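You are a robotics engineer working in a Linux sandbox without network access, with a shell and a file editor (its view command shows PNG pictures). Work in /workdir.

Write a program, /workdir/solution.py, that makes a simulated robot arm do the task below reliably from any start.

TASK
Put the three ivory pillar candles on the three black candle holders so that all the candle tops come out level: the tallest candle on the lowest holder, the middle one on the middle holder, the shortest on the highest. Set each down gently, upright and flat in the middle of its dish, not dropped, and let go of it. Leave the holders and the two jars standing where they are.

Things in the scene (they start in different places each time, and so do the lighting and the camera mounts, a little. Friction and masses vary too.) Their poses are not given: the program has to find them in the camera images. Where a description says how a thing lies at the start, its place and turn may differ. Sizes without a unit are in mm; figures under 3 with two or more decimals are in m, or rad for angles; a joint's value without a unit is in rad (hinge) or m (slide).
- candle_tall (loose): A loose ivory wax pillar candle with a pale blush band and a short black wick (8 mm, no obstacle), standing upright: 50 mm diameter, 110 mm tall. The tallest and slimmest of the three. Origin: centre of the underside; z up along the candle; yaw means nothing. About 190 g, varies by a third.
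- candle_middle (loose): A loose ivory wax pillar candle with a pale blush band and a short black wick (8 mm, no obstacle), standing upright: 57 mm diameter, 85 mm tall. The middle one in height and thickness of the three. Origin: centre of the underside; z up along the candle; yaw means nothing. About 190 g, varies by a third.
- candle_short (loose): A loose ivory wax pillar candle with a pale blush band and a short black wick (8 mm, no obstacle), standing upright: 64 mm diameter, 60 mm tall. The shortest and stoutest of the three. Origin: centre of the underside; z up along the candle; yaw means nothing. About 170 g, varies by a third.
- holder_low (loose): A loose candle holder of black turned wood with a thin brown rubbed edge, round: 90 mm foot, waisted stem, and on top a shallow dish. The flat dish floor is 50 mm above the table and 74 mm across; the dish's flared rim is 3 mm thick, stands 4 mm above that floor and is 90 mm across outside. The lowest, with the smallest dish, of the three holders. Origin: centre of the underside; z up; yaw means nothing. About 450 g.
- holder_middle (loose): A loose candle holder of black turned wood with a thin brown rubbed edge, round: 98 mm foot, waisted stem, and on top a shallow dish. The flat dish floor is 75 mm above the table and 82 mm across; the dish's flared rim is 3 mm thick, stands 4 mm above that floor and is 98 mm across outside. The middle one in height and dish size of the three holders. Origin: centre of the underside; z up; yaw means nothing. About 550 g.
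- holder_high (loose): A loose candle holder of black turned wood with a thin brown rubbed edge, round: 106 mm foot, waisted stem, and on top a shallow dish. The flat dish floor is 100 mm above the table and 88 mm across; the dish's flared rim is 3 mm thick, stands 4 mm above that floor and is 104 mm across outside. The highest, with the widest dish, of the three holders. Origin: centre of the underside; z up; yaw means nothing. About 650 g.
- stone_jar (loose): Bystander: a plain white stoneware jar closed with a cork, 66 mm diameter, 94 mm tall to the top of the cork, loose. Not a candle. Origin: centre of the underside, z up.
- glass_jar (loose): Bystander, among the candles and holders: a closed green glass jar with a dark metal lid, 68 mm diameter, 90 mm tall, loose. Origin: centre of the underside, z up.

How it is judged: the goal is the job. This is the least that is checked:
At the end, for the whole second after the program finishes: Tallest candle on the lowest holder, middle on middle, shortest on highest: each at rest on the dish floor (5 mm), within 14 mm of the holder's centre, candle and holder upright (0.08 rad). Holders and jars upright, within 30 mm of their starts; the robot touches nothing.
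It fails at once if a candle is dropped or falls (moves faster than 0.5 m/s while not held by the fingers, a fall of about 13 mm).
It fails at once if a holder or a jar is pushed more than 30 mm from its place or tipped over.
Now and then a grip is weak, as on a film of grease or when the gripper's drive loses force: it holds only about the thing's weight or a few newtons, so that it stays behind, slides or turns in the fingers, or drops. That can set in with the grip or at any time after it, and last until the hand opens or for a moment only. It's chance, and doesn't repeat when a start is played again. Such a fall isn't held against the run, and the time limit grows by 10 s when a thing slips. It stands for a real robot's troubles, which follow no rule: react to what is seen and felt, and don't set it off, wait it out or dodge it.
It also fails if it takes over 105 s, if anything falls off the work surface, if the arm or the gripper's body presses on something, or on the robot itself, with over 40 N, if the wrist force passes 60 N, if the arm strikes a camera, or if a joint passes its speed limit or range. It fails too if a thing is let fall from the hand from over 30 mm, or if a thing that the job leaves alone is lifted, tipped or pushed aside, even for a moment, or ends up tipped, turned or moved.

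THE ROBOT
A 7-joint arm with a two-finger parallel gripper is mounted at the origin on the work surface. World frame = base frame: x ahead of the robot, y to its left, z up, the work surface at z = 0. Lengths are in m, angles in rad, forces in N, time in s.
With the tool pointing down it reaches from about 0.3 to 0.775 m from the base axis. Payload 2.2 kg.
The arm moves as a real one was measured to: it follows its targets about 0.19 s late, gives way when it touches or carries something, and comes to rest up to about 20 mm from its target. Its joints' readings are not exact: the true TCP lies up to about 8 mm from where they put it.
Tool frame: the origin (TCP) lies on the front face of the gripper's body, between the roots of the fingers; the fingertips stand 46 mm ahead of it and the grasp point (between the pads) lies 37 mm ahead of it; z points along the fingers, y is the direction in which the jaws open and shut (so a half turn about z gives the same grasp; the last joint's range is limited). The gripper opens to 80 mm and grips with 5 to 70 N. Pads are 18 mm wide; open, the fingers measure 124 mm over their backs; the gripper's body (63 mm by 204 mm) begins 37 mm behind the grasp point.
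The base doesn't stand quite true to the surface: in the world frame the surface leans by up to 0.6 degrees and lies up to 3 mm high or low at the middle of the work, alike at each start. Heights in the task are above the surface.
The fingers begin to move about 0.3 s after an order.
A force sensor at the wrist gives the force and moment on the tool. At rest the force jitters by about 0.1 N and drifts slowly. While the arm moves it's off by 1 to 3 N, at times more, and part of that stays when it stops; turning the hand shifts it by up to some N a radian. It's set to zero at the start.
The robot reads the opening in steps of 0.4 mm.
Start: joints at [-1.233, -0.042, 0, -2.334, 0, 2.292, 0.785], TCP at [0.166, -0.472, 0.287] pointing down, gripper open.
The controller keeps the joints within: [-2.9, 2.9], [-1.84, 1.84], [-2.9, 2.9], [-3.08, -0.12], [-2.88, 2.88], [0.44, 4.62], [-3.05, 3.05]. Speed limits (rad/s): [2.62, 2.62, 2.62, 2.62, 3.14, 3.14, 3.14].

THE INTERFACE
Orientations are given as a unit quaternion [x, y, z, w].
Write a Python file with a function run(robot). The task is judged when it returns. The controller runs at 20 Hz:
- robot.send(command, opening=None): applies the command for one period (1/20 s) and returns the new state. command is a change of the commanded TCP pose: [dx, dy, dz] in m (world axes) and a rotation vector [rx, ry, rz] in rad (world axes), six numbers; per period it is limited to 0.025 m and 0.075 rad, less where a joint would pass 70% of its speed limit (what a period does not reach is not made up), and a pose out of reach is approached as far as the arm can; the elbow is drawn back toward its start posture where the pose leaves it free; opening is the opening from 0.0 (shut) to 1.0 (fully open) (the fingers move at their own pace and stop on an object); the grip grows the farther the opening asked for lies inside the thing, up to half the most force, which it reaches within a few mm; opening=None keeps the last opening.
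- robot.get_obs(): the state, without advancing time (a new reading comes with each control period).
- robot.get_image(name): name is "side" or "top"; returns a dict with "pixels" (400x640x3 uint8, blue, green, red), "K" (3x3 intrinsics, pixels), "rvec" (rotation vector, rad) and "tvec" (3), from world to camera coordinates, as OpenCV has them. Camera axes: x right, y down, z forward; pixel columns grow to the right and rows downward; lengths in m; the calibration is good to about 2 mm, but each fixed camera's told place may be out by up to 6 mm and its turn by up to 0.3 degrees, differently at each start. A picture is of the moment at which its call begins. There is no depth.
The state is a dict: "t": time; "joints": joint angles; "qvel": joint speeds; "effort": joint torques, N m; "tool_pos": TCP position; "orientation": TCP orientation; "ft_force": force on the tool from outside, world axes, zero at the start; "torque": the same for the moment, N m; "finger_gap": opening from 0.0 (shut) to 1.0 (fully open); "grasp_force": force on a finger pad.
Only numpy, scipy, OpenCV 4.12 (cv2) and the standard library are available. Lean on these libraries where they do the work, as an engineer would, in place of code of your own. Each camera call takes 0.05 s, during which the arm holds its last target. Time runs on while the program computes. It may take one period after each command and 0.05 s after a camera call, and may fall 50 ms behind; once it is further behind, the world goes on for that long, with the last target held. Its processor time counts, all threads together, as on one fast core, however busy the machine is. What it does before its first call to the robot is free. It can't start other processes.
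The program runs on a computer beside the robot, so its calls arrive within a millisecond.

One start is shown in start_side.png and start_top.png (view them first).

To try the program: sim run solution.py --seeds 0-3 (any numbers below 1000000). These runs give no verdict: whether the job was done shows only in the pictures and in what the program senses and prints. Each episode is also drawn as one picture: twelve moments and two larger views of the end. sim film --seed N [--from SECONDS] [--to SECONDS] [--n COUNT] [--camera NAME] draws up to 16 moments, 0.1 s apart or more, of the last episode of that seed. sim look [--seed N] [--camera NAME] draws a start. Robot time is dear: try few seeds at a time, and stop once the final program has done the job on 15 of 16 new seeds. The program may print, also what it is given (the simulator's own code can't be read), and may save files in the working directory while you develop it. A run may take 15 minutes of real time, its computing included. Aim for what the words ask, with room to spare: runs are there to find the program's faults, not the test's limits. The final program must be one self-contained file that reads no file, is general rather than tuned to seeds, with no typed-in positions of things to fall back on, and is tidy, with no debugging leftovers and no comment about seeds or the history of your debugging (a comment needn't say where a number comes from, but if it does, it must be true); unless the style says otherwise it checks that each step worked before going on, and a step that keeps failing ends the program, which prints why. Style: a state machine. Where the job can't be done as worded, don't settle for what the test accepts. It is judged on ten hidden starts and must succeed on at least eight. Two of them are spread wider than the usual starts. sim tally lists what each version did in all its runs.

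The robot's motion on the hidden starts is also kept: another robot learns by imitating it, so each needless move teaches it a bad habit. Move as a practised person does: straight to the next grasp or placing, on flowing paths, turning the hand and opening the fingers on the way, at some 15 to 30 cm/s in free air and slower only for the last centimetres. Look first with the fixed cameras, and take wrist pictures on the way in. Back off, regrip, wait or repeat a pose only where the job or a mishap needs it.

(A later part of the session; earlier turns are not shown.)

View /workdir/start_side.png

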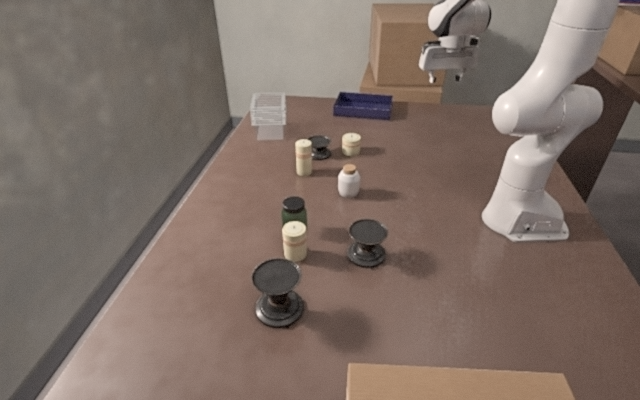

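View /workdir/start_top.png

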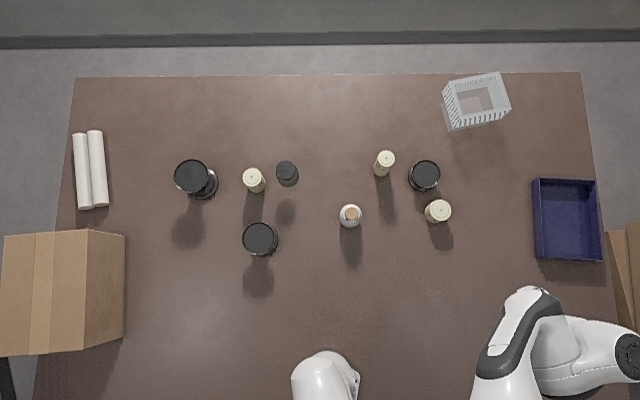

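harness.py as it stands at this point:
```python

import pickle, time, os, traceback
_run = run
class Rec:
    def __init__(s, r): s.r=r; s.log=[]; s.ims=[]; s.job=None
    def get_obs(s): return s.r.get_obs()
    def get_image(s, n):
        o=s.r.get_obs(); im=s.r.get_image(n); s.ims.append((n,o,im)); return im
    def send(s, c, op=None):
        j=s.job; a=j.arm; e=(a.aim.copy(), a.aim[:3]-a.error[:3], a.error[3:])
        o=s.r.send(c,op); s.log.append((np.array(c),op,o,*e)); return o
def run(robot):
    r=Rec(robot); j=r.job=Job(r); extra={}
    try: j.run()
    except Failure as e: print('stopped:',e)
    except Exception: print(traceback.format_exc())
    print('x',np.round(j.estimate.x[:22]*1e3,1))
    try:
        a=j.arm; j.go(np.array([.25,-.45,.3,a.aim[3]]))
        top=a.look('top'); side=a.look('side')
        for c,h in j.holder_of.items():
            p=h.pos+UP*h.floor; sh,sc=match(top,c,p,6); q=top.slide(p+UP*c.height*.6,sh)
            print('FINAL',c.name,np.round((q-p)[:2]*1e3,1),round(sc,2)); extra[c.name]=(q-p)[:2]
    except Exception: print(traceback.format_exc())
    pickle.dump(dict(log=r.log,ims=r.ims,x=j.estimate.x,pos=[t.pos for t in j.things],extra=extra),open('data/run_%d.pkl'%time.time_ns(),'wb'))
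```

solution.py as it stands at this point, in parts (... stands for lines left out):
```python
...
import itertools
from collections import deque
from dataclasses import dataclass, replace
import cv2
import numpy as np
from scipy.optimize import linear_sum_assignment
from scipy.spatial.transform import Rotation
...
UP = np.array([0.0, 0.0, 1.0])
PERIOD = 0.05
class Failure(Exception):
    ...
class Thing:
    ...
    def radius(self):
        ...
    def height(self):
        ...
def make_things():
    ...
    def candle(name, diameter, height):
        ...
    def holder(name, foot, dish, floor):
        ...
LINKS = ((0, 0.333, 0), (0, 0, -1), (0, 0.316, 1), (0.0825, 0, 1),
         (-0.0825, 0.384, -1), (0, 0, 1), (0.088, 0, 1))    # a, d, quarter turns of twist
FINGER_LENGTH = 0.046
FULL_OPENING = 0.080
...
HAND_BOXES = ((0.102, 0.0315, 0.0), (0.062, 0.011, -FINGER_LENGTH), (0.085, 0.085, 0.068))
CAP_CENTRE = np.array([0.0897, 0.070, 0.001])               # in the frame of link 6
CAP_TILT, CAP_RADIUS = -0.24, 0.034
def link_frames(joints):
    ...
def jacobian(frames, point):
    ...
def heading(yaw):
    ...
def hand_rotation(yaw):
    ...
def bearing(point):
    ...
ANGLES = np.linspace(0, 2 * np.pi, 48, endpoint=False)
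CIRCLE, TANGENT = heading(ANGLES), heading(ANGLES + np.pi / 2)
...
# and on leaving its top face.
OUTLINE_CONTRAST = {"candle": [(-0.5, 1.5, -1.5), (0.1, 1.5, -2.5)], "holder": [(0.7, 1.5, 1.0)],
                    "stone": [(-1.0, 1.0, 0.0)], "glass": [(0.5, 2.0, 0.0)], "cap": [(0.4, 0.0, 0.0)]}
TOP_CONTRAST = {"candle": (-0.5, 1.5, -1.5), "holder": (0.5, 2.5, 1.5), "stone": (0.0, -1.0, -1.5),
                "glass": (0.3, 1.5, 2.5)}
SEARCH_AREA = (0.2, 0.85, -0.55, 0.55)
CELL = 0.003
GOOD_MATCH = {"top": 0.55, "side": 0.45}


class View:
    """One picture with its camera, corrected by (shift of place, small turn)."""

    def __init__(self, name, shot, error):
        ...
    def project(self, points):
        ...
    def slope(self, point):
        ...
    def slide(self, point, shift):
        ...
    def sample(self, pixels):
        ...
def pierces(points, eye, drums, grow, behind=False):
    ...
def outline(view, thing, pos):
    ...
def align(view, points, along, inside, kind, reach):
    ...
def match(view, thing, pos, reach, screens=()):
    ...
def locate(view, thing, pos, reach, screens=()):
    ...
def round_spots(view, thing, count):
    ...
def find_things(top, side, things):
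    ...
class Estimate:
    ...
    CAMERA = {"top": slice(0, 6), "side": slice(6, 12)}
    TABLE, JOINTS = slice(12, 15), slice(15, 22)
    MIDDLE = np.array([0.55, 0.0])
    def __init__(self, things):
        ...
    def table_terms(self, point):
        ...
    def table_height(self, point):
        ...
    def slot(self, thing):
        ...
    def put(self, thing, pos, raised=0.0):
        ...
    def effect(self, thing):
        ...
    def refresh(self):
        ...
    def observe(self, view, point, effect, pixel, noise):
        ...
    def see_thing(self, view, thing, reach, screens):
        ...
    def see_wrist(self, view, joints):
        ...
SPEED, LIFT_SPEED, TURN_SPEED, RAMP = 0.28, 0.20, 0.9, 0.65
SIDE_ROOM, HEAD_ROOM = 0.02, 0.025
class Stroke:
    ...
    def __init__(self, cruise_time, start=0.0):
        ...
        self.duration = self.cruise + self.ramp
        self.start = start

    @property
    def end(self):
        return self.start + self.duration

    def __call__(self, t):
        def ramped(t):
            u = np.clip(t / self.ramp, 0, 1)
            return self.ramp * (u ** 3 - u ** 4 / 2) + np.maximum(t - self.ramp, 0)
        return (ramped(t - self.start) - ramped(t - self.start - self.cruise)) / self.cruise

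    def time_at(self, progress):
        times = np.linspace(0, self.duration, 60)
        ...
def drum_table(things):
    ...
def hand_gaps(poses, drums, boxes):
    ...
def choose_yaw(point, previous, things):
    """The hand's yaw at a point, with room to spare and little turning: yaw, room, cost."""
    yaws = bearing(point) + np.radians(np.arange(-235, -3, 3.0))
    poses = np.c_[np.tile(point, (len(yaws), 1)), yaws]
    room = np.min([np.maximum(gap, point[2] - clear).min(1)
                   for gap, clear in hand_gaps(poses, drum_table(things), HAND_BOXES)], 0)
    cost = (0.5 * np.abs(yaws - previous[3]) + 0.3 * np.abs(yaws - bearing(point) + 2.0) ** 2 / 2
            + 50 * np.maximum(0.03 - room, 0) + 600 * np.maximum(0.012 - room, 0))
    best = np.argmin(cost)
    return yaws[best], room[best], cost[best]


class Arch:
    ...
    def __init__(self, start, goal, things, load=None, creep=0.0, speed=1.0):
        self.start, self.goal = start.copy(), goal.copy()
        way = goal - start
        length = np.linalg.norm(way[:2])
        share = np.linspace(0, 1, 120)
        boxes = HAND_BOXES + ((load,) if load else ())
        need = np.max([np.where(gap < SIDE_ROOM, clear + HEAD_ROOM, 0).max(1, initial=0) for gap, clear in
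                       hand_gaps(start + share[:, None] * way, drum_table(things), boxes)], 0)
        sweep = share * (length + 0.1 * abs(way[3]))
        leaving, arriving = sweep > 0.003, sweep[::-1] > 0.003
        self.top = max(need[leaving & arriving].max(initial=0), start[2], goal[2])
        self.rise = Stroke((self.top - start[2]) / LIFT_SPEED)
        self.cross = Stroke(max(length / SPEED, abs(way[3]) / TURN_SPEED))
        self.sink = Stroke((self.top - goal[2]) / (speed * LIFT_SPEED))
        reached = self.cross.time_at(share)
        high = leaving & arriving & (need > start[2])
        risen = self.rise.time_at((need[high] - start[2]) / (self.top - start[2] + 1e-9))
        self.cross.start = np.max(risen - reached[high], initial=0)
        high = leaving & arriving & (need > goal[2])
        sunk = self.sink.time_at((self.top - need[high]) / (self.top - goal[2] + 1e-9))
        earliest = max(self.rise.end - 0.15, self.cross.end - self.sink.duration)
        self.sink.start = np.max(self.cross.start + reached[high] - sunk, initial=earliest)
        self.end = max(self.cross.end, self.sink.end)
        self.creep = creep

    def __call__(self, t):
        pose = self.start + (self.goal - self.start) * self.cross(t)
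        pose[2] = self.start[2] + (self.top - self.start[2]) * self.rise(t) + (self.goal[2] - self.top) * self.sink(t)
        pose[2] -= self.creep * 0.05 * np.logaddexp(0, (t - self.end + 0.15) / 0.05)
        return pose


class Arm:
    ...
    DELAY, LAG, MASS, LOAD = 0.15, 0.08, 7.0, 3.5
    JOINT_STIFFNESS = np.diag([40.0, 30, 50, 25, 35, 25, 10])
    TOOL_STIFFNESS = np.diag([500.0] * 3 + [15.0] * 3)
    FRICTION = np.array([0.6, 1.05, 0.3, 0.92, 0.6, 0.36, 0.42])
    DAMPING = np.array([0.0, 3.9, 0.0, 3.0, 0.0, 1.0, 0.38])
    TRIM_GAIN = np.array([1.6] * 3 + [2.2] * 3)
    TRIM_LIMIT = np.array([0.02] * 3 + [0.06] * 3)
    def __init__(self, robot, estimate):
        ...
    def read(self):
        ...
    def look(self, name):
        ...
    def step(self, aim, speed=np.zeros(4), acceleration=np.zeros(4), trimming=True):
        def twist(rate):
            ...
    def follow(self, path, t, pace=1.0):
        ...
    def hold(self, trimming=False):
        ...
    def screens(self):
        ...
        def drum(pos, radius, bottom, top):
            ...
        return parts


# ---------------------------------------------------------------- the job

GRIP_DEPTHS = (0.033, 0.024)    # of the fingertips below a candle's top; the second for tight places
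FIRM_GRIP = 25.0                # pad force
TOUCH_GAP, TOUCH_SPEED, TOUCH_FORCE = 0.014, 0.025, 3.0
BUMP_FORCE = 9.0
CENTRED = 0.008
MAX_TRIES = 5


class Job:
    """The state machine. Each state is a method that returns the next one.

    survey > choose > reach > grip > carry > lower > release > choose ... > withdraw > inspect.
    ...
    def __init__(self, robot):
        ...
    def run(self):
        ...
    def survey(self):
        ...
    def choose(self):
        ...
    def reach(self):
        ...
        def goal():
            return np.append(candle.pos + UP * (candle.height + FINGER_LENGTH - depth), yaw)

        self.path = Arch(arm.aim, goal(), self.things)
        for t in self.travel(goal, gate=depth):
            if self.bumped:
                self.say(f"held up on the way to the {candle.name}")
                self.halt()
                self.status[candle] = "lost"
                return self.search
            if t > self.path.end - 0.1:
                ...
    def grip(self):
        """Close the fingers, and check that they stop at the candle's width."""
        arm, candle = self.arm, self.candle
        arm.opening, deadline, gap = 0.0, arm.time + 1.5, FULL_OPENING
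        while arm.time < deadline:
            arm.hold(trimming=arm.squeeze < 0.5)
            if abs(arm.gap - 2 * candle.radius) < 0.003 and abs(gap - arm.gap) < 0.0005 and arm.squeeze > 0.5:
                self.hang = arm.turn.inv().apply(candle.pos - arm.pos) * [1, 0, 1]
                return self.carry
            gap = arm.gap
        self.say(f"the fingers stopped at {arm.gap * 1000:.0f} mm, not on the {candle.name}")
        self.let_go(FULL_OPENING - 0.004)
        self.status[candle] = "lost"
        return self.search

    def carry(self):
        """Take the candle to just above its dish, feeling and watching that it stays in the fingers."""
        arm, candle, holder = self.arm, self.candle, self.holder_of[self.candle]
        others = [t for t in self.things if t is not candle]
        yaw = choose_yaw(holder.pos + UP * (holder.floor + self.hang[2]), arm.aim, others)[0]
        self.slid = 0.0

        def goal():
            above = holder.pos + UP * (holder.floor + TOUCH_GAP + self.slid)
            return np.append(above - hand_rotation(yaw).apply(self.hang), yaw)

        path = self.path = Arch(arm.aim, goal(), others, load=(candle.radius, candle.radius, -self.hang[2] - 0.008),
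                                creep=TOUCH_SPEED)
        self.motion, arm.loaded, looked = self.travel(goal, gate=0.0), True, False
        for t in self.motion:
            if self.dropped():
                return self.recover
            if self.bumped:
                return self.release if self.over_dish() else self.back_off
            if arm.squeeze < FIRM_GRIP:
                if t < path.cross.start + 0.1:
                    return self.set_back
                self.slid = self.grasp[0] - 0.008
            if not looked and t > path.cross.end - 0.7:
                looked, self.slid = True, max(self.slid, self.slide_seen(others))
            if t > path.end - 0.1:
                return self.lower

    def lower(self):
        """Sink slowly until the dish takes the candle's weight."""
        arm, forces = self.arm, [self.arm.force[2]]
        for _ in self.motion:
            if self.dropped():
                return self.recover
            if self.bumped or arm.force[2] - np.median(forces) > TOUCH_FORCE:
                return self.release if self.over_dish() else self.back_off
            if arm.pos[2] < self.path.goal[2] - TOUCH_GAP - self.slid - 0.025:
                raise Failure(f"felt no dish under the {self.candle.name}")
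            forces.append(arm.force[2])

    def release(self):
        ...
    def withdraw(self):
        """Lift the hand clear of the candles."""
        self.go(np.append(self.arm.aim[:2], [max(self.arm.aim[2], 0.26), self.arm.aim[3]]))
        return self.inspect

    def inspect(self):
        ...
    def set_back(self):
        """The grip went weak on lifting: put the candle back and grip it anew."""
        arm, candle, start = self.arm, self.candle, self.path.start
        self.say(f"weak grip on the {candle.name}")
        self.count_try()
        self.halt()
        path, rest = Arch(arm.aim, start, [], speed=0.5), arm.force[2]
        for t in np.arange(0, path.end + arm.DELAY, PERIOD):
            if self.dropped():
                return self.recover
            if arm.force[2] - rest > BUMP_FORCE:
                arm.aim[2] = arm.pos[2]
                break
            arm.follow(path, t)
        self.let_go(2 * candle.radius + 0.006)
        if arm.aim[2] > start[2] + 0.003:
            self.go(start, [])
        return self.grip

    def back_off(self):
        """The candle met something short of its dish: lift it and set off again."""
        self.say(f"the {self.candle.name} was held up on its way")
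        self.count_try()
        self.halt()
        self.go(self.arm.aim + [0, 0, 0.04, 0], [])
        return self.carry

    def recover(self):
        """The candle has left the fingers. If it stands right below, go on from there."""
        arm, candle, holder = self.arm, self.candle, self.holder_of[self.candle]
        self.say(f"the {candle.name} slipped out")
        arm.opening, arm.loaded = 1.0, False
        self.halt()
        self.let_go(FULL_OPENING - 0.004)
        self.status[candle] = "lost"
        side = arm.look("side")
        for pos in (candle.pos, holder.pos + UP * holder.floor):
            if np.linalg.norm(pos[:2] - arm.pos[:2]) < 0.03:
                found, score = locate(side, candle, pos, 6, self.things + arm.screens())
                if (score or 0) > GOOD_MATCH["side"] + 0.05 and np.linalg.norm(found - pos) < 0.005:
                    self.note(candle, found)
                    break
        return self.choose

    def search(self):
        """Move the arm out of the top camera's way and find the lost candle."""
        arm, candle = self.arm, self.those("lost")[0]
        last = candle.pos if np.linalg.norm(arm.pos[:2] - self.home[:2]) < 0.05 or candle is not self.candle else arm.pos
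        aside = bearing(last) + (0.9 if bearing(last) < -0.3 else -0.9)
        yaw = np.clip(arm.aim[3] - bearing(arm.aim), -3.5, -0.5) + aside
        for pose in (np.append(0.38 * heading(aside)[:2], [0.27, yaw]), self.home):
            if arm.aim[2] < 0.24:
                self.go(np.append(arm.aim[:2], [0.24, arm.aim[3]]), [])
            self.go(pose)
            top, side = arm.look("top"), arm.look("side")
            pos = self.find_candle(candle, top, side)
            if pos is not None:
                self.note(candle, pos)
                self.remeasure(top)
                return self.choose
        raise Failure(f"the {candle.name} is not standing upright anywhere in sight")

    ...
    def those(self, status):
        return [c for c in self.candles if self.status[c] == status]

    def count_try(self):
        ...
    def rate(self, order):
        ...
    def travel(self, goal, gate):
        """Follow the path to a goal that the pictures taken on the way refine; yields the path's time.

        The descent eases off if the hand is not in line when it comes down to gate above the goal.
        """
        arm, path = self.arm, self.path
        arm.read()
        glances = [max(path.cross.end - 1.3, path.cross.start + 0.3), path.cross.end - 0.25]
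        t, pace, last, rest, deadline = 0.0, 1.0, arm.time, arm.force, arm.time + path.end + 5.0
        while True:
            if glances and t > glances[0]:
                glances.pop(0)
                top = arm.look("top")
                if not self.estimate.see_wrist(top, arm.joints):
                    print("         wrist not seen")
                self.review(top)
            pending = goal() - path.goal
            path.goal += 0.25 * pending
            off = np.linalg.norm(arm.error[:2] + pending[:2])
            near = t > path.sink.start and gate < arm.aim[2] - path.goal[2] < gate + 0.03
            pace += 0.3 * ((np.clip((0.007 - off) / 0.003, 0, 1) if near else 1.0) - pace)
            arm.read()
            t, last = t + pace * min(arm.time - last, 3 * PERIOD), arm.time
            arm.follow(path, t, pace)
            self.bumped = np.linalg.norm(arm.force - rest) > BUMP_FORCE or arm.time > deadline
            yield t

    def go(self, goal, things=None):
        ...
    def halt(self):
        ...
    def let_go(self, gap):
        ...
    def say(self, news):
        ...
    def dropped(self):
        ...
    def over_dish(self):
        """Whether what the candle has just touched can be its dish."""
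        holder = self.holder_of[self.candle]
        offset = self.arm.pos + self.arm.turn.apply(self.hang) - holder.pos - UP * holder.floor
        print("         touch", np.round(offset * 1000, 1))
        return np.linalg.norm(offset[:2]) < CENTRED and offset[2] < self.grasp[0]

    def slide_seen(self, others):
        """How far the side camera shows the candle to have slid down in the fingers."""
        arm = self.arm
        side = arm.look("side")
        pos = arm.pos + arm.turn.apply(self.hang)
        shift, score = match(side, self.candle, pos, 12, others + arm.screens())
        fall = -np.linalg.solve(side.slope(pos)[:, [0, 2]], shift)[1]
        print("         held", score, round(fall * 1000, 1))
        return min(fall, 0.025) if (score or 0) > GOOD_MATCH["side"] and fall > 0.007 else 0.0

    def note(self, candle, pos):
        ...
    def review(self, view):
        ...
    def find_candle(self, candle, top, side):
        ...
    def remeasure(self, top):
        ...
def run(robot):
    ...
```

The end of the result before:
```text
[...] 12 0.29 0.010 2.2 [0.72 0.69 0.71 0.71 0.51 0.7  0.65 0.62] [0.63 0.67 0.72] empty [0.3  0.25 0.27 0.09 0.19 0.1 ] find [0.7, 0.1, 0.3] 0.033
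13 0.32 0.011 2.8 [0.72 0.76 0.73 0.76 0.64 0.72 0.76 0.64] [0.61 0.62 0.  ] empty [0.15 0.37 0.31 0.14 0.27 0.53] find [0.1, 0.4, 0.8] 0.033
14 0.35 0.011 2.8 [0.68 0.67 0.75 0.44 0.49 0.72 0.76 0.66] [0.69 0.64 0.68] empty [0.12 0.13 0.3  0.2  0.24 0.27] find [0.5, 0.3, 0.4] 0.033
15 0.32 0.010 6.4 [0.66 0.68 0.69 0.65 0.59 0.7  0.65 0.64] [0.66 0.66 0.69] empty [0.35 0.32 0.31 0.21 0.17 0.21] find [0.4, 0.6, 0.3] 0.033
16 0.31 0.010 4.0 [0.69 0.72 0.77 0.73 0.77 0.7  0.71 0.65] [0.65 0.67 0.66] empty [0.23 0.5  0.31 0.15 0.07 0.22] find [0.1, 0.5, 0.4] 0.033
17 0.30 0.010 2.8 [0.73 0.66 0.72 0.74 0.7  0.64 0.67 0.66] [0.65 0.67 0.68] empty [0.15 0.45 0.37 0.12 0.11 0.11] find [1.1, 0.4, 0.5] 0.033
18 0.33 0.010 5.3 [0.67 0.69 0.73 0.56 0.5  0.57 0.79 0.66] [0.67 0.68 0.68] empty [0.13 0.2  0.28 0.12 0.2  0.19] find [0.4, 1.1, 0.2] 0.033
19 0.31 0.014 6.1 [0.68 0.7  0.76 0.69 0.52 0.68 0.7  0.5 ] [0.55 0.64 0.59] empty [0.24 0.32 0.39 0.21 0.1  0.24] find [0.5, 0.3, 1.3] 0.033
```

```bash
cd /workdir; python3 - <<'E'
s=open('solution.py').read()
def R(a,b):
    global s
    assert s.count(a)==1,(a,s.count(a)); s=s.replace(a,b)
R('"side": 0.45}','"side": 0.53}')
R('''np.radians(np.arange(-235, -3, 3.0))''','''np.radians(np.arange(-198, 100, 3.0))    # well within the last joint's range''')
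R('''0.3 * np.abs(yaws - bearing(point) + 2.0) ** 2 / 2''','''0.05 * (yaws - bearing(point) + 0.8) ** 2''')
R('''        length = np.linalg.norm(way[:2])
''','''        length = np.linalg.norm(way[:2])
        middle = (start + goal) / 2 * [1, 1, 0, 0]
        keep_off = min(0.38, np.linalg.norm(start[:2]), np.linalg.norm(goal[:2]))
        self.bow = middle * max(keep_off / np.linalg.norm(middle) - 1, 0)    # around the robot's base
''')
R("hand_gaps(start + share[:, None] * way, drum_table","hand_gaps(self.across(share[:, None]), drum_table")
R('''    def __call__(self, t):
        pose = self.start + (self.goal - self.start) * self.cross(t)
''','''    def across(self, share):
        return self.start + (self.goal - self.start) * share + self.bow * 4 * share * (1 - share)

    def __call__(self, t):
        pose = self.across(self.cross(t))
''')
R('''                self.hang = arm.turn.inv().apply(candle.pos - arm.pos) * [1, 0, 1]
''','''                self.hang, self.slid = arm.turn.inv().apply(candle.pos - arm.pos) * [1, 0, 1], 0.0
''')
R('''others)[0]
        self.slid = 0.0
''','''others)[0]
''')
R('''                return self.release if self.over_dish() else self.back_off
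            if arm.squeeze < FIRM_GRIP:
                if t < path.cross.start + 0.1:
                    return self.set_back
                self.slid = self.grasp[0] - 0.008
''','''                return self.back_off
            if arm.squeeze < FIRM_GRIP:
                if t < path.cross.start + 0.1 and not self.slid:
                    return self.set_back
                self.slid = MAX_SLIDE
''')
R("BUMP_FORCE = 9.0\n","BUMP_FORCE = 9.0\nMAX_SLIDE = 0.022               # of a candle in the fingers, allowed for when one is suspected\n")
R("0.014, 0.025, 3.0","0.014, 0.025, 2.5")
R('''            if self.bumped or arm.force[2] - np.median(forces) > TOUCH_FORCE:
                return self.release if self.over_dish() else self.back_off
''','''            if min(arm.force[2], forces[-1]) - np.median(forces) > TOUCH_FORCE:
                return self.release if self.over_dish() else self.back_off
''')
R('''        self.go(self.arm.aim + [0, 0, 0.04, 0], [])
''','''        self.go(self.arm.aim + [0, 0, 0.03, 0], [])
        self.slid = MAX_SLIDE
''')
R('''GOOD_MATCH["side"] + 0.05 and np.linalg.norm(found - pos) < 0.005:
                    self.note(candle, found)
                    break
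        return self.choose
''','''GOOD_MATCH["side"] and np.linalg.norm(found - pos) < 0.005:
                    self.note(candle, found)
                    return self.choose
        self.estimate.put(candle, arm.pos)
        self.status[candle] = "lost"
        return self.search
''')
R('''        self.status[candle] = "lost"
        side = arm.look("side")
''','''        side = arm.look("side")
''')
a=s.index("        last = candle.pos if");b=s.index('            top, side = arm.look("top"), arm.look("side")\n            pos = self.find')
s=s[:a]+'''        aside = bearing(candle.pos) + (0.9 if bearing(candle.pos) < -0.3 else -0.9)
        yaw = aside + np.clip(arm.aim[3] - aside, -3.2, 1.5)
        highest = replace(candle, pos=candle.pos * [1, 1, 0] + UP * self.holders[-1].floor)
        for pose in (np.append(0.38 * heading(aside)[:2], [0.27, yaw]), self.home):
            self.go(pose, self.things + [highest])
'''+s[b:]
R('''t, pace, last, rest, deadline = 0.0, 1.0, arm.time, arm.force, arm.time + path.end + 5.0''','''t, pace, last, rest, patience = 0.0, 1.0, arm.time, arm.force, arm.time + path.end + 3.0''')
R('''near = t > path.sink.start and gate < arm.aim[2] - path.goal[2] < gate + 0.03''','''near = t > path.sink.start and 0 < arm.aim[2] - path.goal[2] - gate < 0.03 and arm.time < patience''')
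R(" > BUMP_FORCE or arm.time > deadline"," > BUMP_FORCE")
R('''min(fall, 0.025) if (score or 0) > GOOD_MATCH["side"] and''','''min(fall, MAX_SLIDE) if (score or 0) > 0.45 and''')
R("offset[2] < self.grasp[0]","offset[2] < self.grasp[0] + 0.005")
R('''self.go(np.append(self.arm.aim[:2], [max(self.arm.aim[2], 0.26), self.arm.aim[3]]))''','''if self.arm.aim[2] < 0.25:
            self.go(np.append(self.arm.aim[:2], [0.26, self.arm.aim[3]]))''')
R("for c in self.candles if self.status","for c in self.candles if self.status")
open('solution.py','w').write(s)
h=open('harness.py').read()
h=h.replace("    print('x',np.round(j.estimate.x[:22]*1e3,1))\n","").replace("j.go(np.array([.25,-.45,.3,a.aim[3]]))","j.go(np.array([.25,-.45,.3,np.clip(a.aim[3],-4,0)]))")
open('harness.py','w').write(h)
E
python3 - <<'E'
import pickle,glob,numpy as np
for f in sorted(glob.glob('/workdir/data/run_*')):
    L=pickle.load(open(f,'rb'))['log']
    for i in range(1,len(L)):
        if L[i-1][1]==0 and L[i][1]>0 and L[i][2]['grasp_force']>30: print(' '.join('%5.1f'%l[2]['ft_force'][2] for l in L[i-16:i+6]))
E
cat solution.py harness.py > dev.py; sim run dev.py --seeds 30-37 | grep -v drawn
```

```text
 -1.3  -1.5  -1.7  -1.9  -1.6  -2.0  -3.0  -2.8  -2.5  -1.8  -2.5  -2.0  -2.2  -2.3  -2.3   0.9   1.4   0.4   0.8   0.9   0.8   0.8
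 -1.9  -2.9  -2.7  -2.8  -2.7  -2.7  -2.7  -3.1  -2.5  -2.4  -2.6  -2.6  -2.5  -2.6  -2.2   9.6   0.3   0.9   1.9   2.6   3.8   4.4
 -2.7  -2.3  -2.3  -2.5  -2.5  -2.3  -2.1  -2.0  -1.7  -2.0  -1.6  -1.8  -1.6  -1.6  -0.0   1.3   2.1   2.9   5.0   4.9   4.9   4.9
 -2.3  -2.3  -2.7  -2.1  -1.8  -2.1  -1.9  -2.1  -1.7  -1.8  -1.6  -1.4  -1.8  -1.8  -1.8   1.8   4.3   6.8   5.6   5.4   5.6   5.8
 -1.3  -2.1  -1.8  -1.7  -2.1  -2.4  -2.0  -2.0  -1.6  -1.8  -1.9  -1.8  -1.4  -0.1   1.1   2.1   3.0   3.3   3.3   3.6   3.5   3.7
 -0.8  -0.6  -1.4  -1.3  -1.5  -1.8  -1.7  -1.7  -1.2  -0.7  -0.8  -1.3  -1.2  -0.9  -0.2   4.1   3.6   4.6   5.8   5.8   5.6   5.7
 -3.0  -2.9  -2.6  -1.8  -1.4  -1.5  -1.9  -1.8  -2.0  -1.7  -1.8  -1.9  -1.1  -0.3   1.0   1.6   2.9   4.4   5.3   5.0   5.0   4.9
 -2.5  -2.7  -2.4  -2.6  -2.7  -2.2  -2.2  -2.2  -1.9  -2.1  -1.7  -1.9  -2.1  -2.0  -1.8   2.1   2.0   3.3   6.1   6.0   5.7   5.9
 -2.1  -2.3  -2.2  -1.8  -2.0  -1.6  -1.8  -1.6  -1.9  -1.9  -1.8  -1.8  -1.8   0.3   0.7   1.6   2.3   2.9   3.0   3.5   3.8   4.0
 -1.4  -1.1  -1.4  -1.8  -1.4  -1.3  -1.5  -1.3  -1.4  -1.5  -1.2  -1.6  -1.6   1.1   1.2   1.8   2.3   2.7   2.8   2.9   2.8   2.7
 -2.0  -2.1  -1.4  -1.8  -1.5  -1.6  -1.9  -1.7  -2.1  -2.4  -2.2  -2.2  -2.1  -2.2   0.3   1.8   2.0   3.5   5.4   5.7   5.8   5.7
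 -2.4  -2.0  -2.2  -2.3  -2.6  -3.4  -3.1  -2.9  -2.4  -2.3  -2.3  -2.2  -2.3  -2.3  -2.3   5.0  -0.6   1.1   0.7   0.6   0.8   0.7
 -1.8  -2.0  -2.0  -1.9  -2.0  -2.3  -2.2  -2.8  -3.0  -2.3  -1.9  -2.0  -1.5  -1.2   0.5   1.6   2.4   3.8   5.1   5.3   5.4   5.2
 -2.0  -1.7  -1.9  -1.6  -1.4  -1.8  -2.0  -1.9  -2.1  -1.9  -2.0  -1.9  -1.5  -1.6  -1.7   2.3   2.3   3.2   4.6   5.3   5.5   5.2
 -1.2  -1.1  -0.7  -1.3  -1.4  -1.5  -1.6  -1.4  -1.3  -1.6  -1.4  -1.1  -1.2  -1.3  -1.3   6.0   2.2   2.9   3.7   4.7   5.7   6.7
 -3.0  -2.4  -2.7  -2.6  -2.2  -2.1  -1.9  -1.5  -2.1  -1.8  -1.4  -1.9  -1.4   0.7   0.9   1.5   2.3   2.8   3.6   3.9   4.4   4.9
 -1.1  -1.4  -1.8  -1.2  -1.9  -1.5  -1.7  -1.9  -1.5  -1.4  -1.3  -1.7  -1.4  -1.4   1.3   2.0   3.7   5.8   6.7   6.8   7.0   7.0
 -2.3  -2.4  -2.2  -2.1  -1.9  -2.2  -2.0  -2.3  -2.1  -1.9  -2.1  -2.4  -1.9   0.5   0.3   1.4   1.9   2.1   2.2   2.5   2.8   3.2
 -1.3  -1.2  -1.1  -1.3  -1.7  -1.6  -2.0  -1.9  -1.5  -1.5  -1.8  -2.0  -1.7  -1.4  -1.6  11.2   1.7   2.4   4.0   5.3   6.0   6.1
seed 30: ran (29.81 s, 0.21 s of it while the program computed)
  peaks (forces smoothed over 0.04 s; joint_speed as a share of its limit): {'wrist_N': 5.27, 'joint_speed': 0.42}
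  printed:
             held 0.5064796805381775 -3.4
             touch [ 1.  -2.1 -0.5]
      7.0 s  the middle candle is on the middle holder
             review top middle candle None
             review top middle candle None
             review top middle candle None
             held None 0.0
             review top middle candle 0.8139711618423462
             noted middle candle seen [ 1.3 -1.9 74.9]
             touch [-0.8 -0.4 -0.6]
     13.4 s  the tall candle is on the low holder
             review top tall candle None
             review top tall candle 0.8051341772079468
             noted tall candle seen [-0.4  0.2 50. ]
     17.0 s  weak grip on the short candle
             held 0.4398714303970337 -2.2
             touch [ 0.2 -0.7  0.9]
     23.0 s  the short candle is on the high holder
             review top short candle None
             review side short candle 0.6676362752914429
             noted short candle seen [-2.2  0.5 99.9]
     24.7 s  all three candles stand on their holders
    FINAL tall candle [-1.7  0.8] 0.75
    FINAL middle candle [ 1.2 -1.8] 0.77
    FINAL short candle [-0.4  0.7] 0.79
seed 31: ran (28.01 s, 0.31 s of it while the program computed)
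  peaks (forces smoothed over 0.04 s; joint_speed as a share of its limit): {'wrist_N': 6.25, 'joint_speed': 0.4}
  printed:
             held 0.5436036586761475 -3.1
             touch [ 0.8 -0.2 -1.3]
      6.6 s  the middle candle is on the middle holder
             review top middle candle None
             review top middle candle 0.8414009213447571
             noted middle candle seen [ 0.2 -0.8 75. ]
             held 0.6951436996459961 -0.8
             touch [0.4 1.5 0.6]
     14.3 s  the short candle is on the high holder
             review top short candle None
             review top short candle 0.8178702592849731
             noted short candle seen [  1.3   2.3 100. ]
             held None 0.0
             touch [ 0.6 -0.4  0.9]
     21.2 s  the tall candle is on the low holder
             review top tall candle None
             review side tall candle 0.6605436205863953
             noted tall candle seen [-1.1  0.6 50. ]
     22.9 s  all three candles stand on their holders
    FINAL tall candle [1.  0.7] 0.75
    FINAL middle candle [-0.1 -1. ] 0.8
    FINAL short candle [0.9 1.8] 0.78
seed 32: ran (34.39 s, 0.19 s of it while the program computed)
  peaks (forces smoothed over 0.04 s; joint_speed as a share of its limit): {'wrist_N': 8.1, 'joint_speed': 0.36}
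  printed:
             held 0.5501636862754822 -0.3
             touch [ 0.4 -1.2  1. ]
      7.3 s  the middle candle is on the middle holder
             wrist not seen
             review top middle candle 0.7786033749580383
             noted middle candle seen [ 2.7 -0.9 75. ]
             held 0.6034272313117981 2.4
             touch [ 1.6 -1.2  1.9]
     14.7 s  the tall candle is on the low holder
             review top tall candle None
             review top tall candle None
     18.6 s  weak grip on the short candle
             wrist not seen
             review top tall candle 0.7774636745452881
             noted tall candle seen [ 2.7  0.5 50. ]
             held 0.7545830607414246 3.8
             touch [ 1.4 -1.7  5.3]
     26.1 s  the short candle is on the high holder
             review top short candle None
             review side short candle 0.7697862386703491
             noted short candle seen [  3.8   0.3 100. ]
     30.3 s  all three candles stand on their holders
    FINAL tall candle [ 1.9 -0. ] 0.76
    FINAL middle candle [ 3.1 -1.4] 0.76
    FINAL short candle [ 3.8 -0.5] 0.8
seed 33: ran (30.1 s, 0.3 s of it while the program computed)
  peaks (forces smoothed over 0.04 s; joint_speed as a share of its limit): {'wrist_N': 6.09, 'joint_speed': 0.37}
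  printed:
      4.7 s  the middle candle was held up on its way
             held 0.5955626964569092 2.6
             touch [0.5 0.6 3.5]
     10.0 s  the middle candle is on the middle holder
             review top middle candle None
             review top middle candle 0.8118441700935364
             noted middle candle seen [ 1.5  0.3 75. ]
             held 0.5213801860809326 1.6
             touch [-0.6 -1.4  3. ]
     16.8 s  the short candle is on the high holder
             review top short candle 0.8237882256507874
             noted short candle seen [  0.7  -1.8 100. ]
             held 0.657911479473114 4.0
             touch [ 2.1 -1.9  6.4]
     25.6 s  the tall candle is on the low holder
             review top tall candle None
             review side tall candle 0.773370087146759
             noted tall candle seen [ 3.9 -6.6 50. ]
     27.2 s  all three candles stand on their holders
    FINAL tall candle [ 4.5 -1.6] 0.77
    FINAL middle candle [ 1.7 -1. ] 0.78
    FINAL short candle [ 0.5 -2.9] 0.79
seed 34: ran (27.66 s, 0.16 s of it while the program computed)
  peaks (forces smoothed over 0.04 s; joint_speed as a share of its limit): {'wrist_N': 6.95, 'joint_speed': 0.32}
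  printed:
             held 0.44508662819862366 -2.5
             touch [2.8 0.3 1.2]
      8.1 s  the short candle is on the high holder
             review top short candle None
             review top short candle 0.7860845923423767
             noted short candle seen [  3.9  -0.5 100. ]
             held 0.6485334634780884 0.4
             touch [ 1.2 -0.8  1.1]
     15.0 s  the tall candle is on the low holder
             review top tall candle None
             review top tall candle 0.7773408889770508
             noted tall candle seen [ 1.7  1.6 50. ]
             held 0.5875263810157776 0.7
             touch [-0.6 -1.4  1.2]
     22.3 s  the middle candle is on the middle holder
             review top middle candle None
             review side middle candle 0.6700555086135864
             noted middle candle seen [-0.5 -3.6 75. ]
     24.1 s  all three candles stand on their holders
    FINAL tall candle [1.5 0.9] 0.76
    FINAL middle candle [-0.1 -1.9] 0.77
    FINAL short candle [3.5 0.4] 0.75
seed 35: ran (30.09 s, 0.24 s of it while the program computed)
  peaks (forces smoothed over 0.04 s; joint_speed as a share of its limit): {'wrist_N': 6.28, 'joint_speed': 0.38}
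  printed:
             held 0.5625914335250854 -1.8
             touch [ 0.7 -1.3 -1.2]
      6.5 s  the tall candle is on the low holder
             review top tall candle 0.754790723323822
             noted tall candle seen [ 0.9 -0.7 50. ]
             held 0.6103888154029846 -0.9
             touch [-0.6 -1.4  0.3]
     14.1 s  the middle candle is on the middle holder
             review top middle candle None
             review top middle candle None
     17.7 s  weak grip on the short candle
             review top middle candle None
             held 0.5712078809738159 2.0
             review top middle candle 0.8152420520782471
             noted middle candle seen [-0.7 -2.  75. ]
             touch [0.  0.4 2.5]
     25.0 s  the short candle is on the high holder
             review top short candle None
             review side short candle 0.7012908458709717
             noted short candle seen [ -0.3  -1.1 100. ]
     26.8 s  all three candles stand on their holders
    FINAL tall candle [ 1. -1.] 0.72
    FINAL middle candle [-1.  -1.6] 0.76
    FINAL short candle [0.4 0.3] 0.78
seed 36: ran (28.48 s, 0.18 s of it while the program computed)
  peaks (forces smoothed over 0.04 s; joint_speed as a share of its limit): {'wrist_N': 4.7, 'joint_speed': 0.42}
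  printed:
             held 0.5510478019714355 -3.3
             touch [-0.7  0.3 -0.4]
      7.4 s  the tall candle is on the low holder
             review top tall candle None
             review top tall candle None
             review top tall candle None
             held 0.5096797943115234 0.4
             review top tall candle None
             touch [ 0.6 -0.3  2.8]
     14.4 s  the middle candle is on the middle holder
             review top tall candle None
             review top middle candle None
             review top tall candle 0.812239408493042
             noted tall candle seen [-2.4 -1.7 50. ]
             review top middle candle 0.7529946565628052
             noted middle candle seen [ 1.6 -0.2 75. ]
             held None 0.0
             touch [-2.1 -1.4  0.7]
     21.4 s  the short candle is on the high holder
             review top short candle None
             review side short candle 0.6980884075164795
             noted short candle seen [ -2.3  -1.9 100. ]
     23.1 s  all three candles stand on their holders
    FINAL tall candle [-2.4 -1.5] 0.74
    FINAL middle candle [ 0.5 -0.1] 0.71
    FINAL short candle [-1.2 -1.3] 0.77
seed 37: ran (30.07 s, 0.22 s of it while the program computed)
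  peaks (forces smoothed over 0.04 s; joint_speed as a share of its limit): {'wrist_N': 5.05, 'joint_speed': 0.41}
  printed:
             held 0.6869617700576782 -0.4
             touch [ 0.7 -0.5  2.8]
      7.9 s  the tall candle is on the low holder
             review top tall candle 0.8034574389457703
             noted tall candle seen [ 1.1  0.9 50. ]
             held 0.6569057703018188 -0.7
             touch [0.9 0.9 4. ]
     16.4 s  the middle candle is on the middle holder
             review top middle candle None
             review top middle candle 0.8038328289985657
             noted middle candle seen [-0.1  0.4 75. ]
             held 0.633019745349884 2.4
             touch [-0.8  1.7  0.9]
     23.8 s  the short candle is on the high holder
             review top short candle None
             review side short candle 0.7210444808006287
             noted short candle seen [ -2.3   1.7 100. ]
     25.6 s  all three candles stand on their holders
    FINAL tall candle [ 1.  -0.4] 0.79
    FINAL middle candle [-0.4  1.4] 0.77
    FINAL short candle [-1.7  2.9] 0.8
8 run
```

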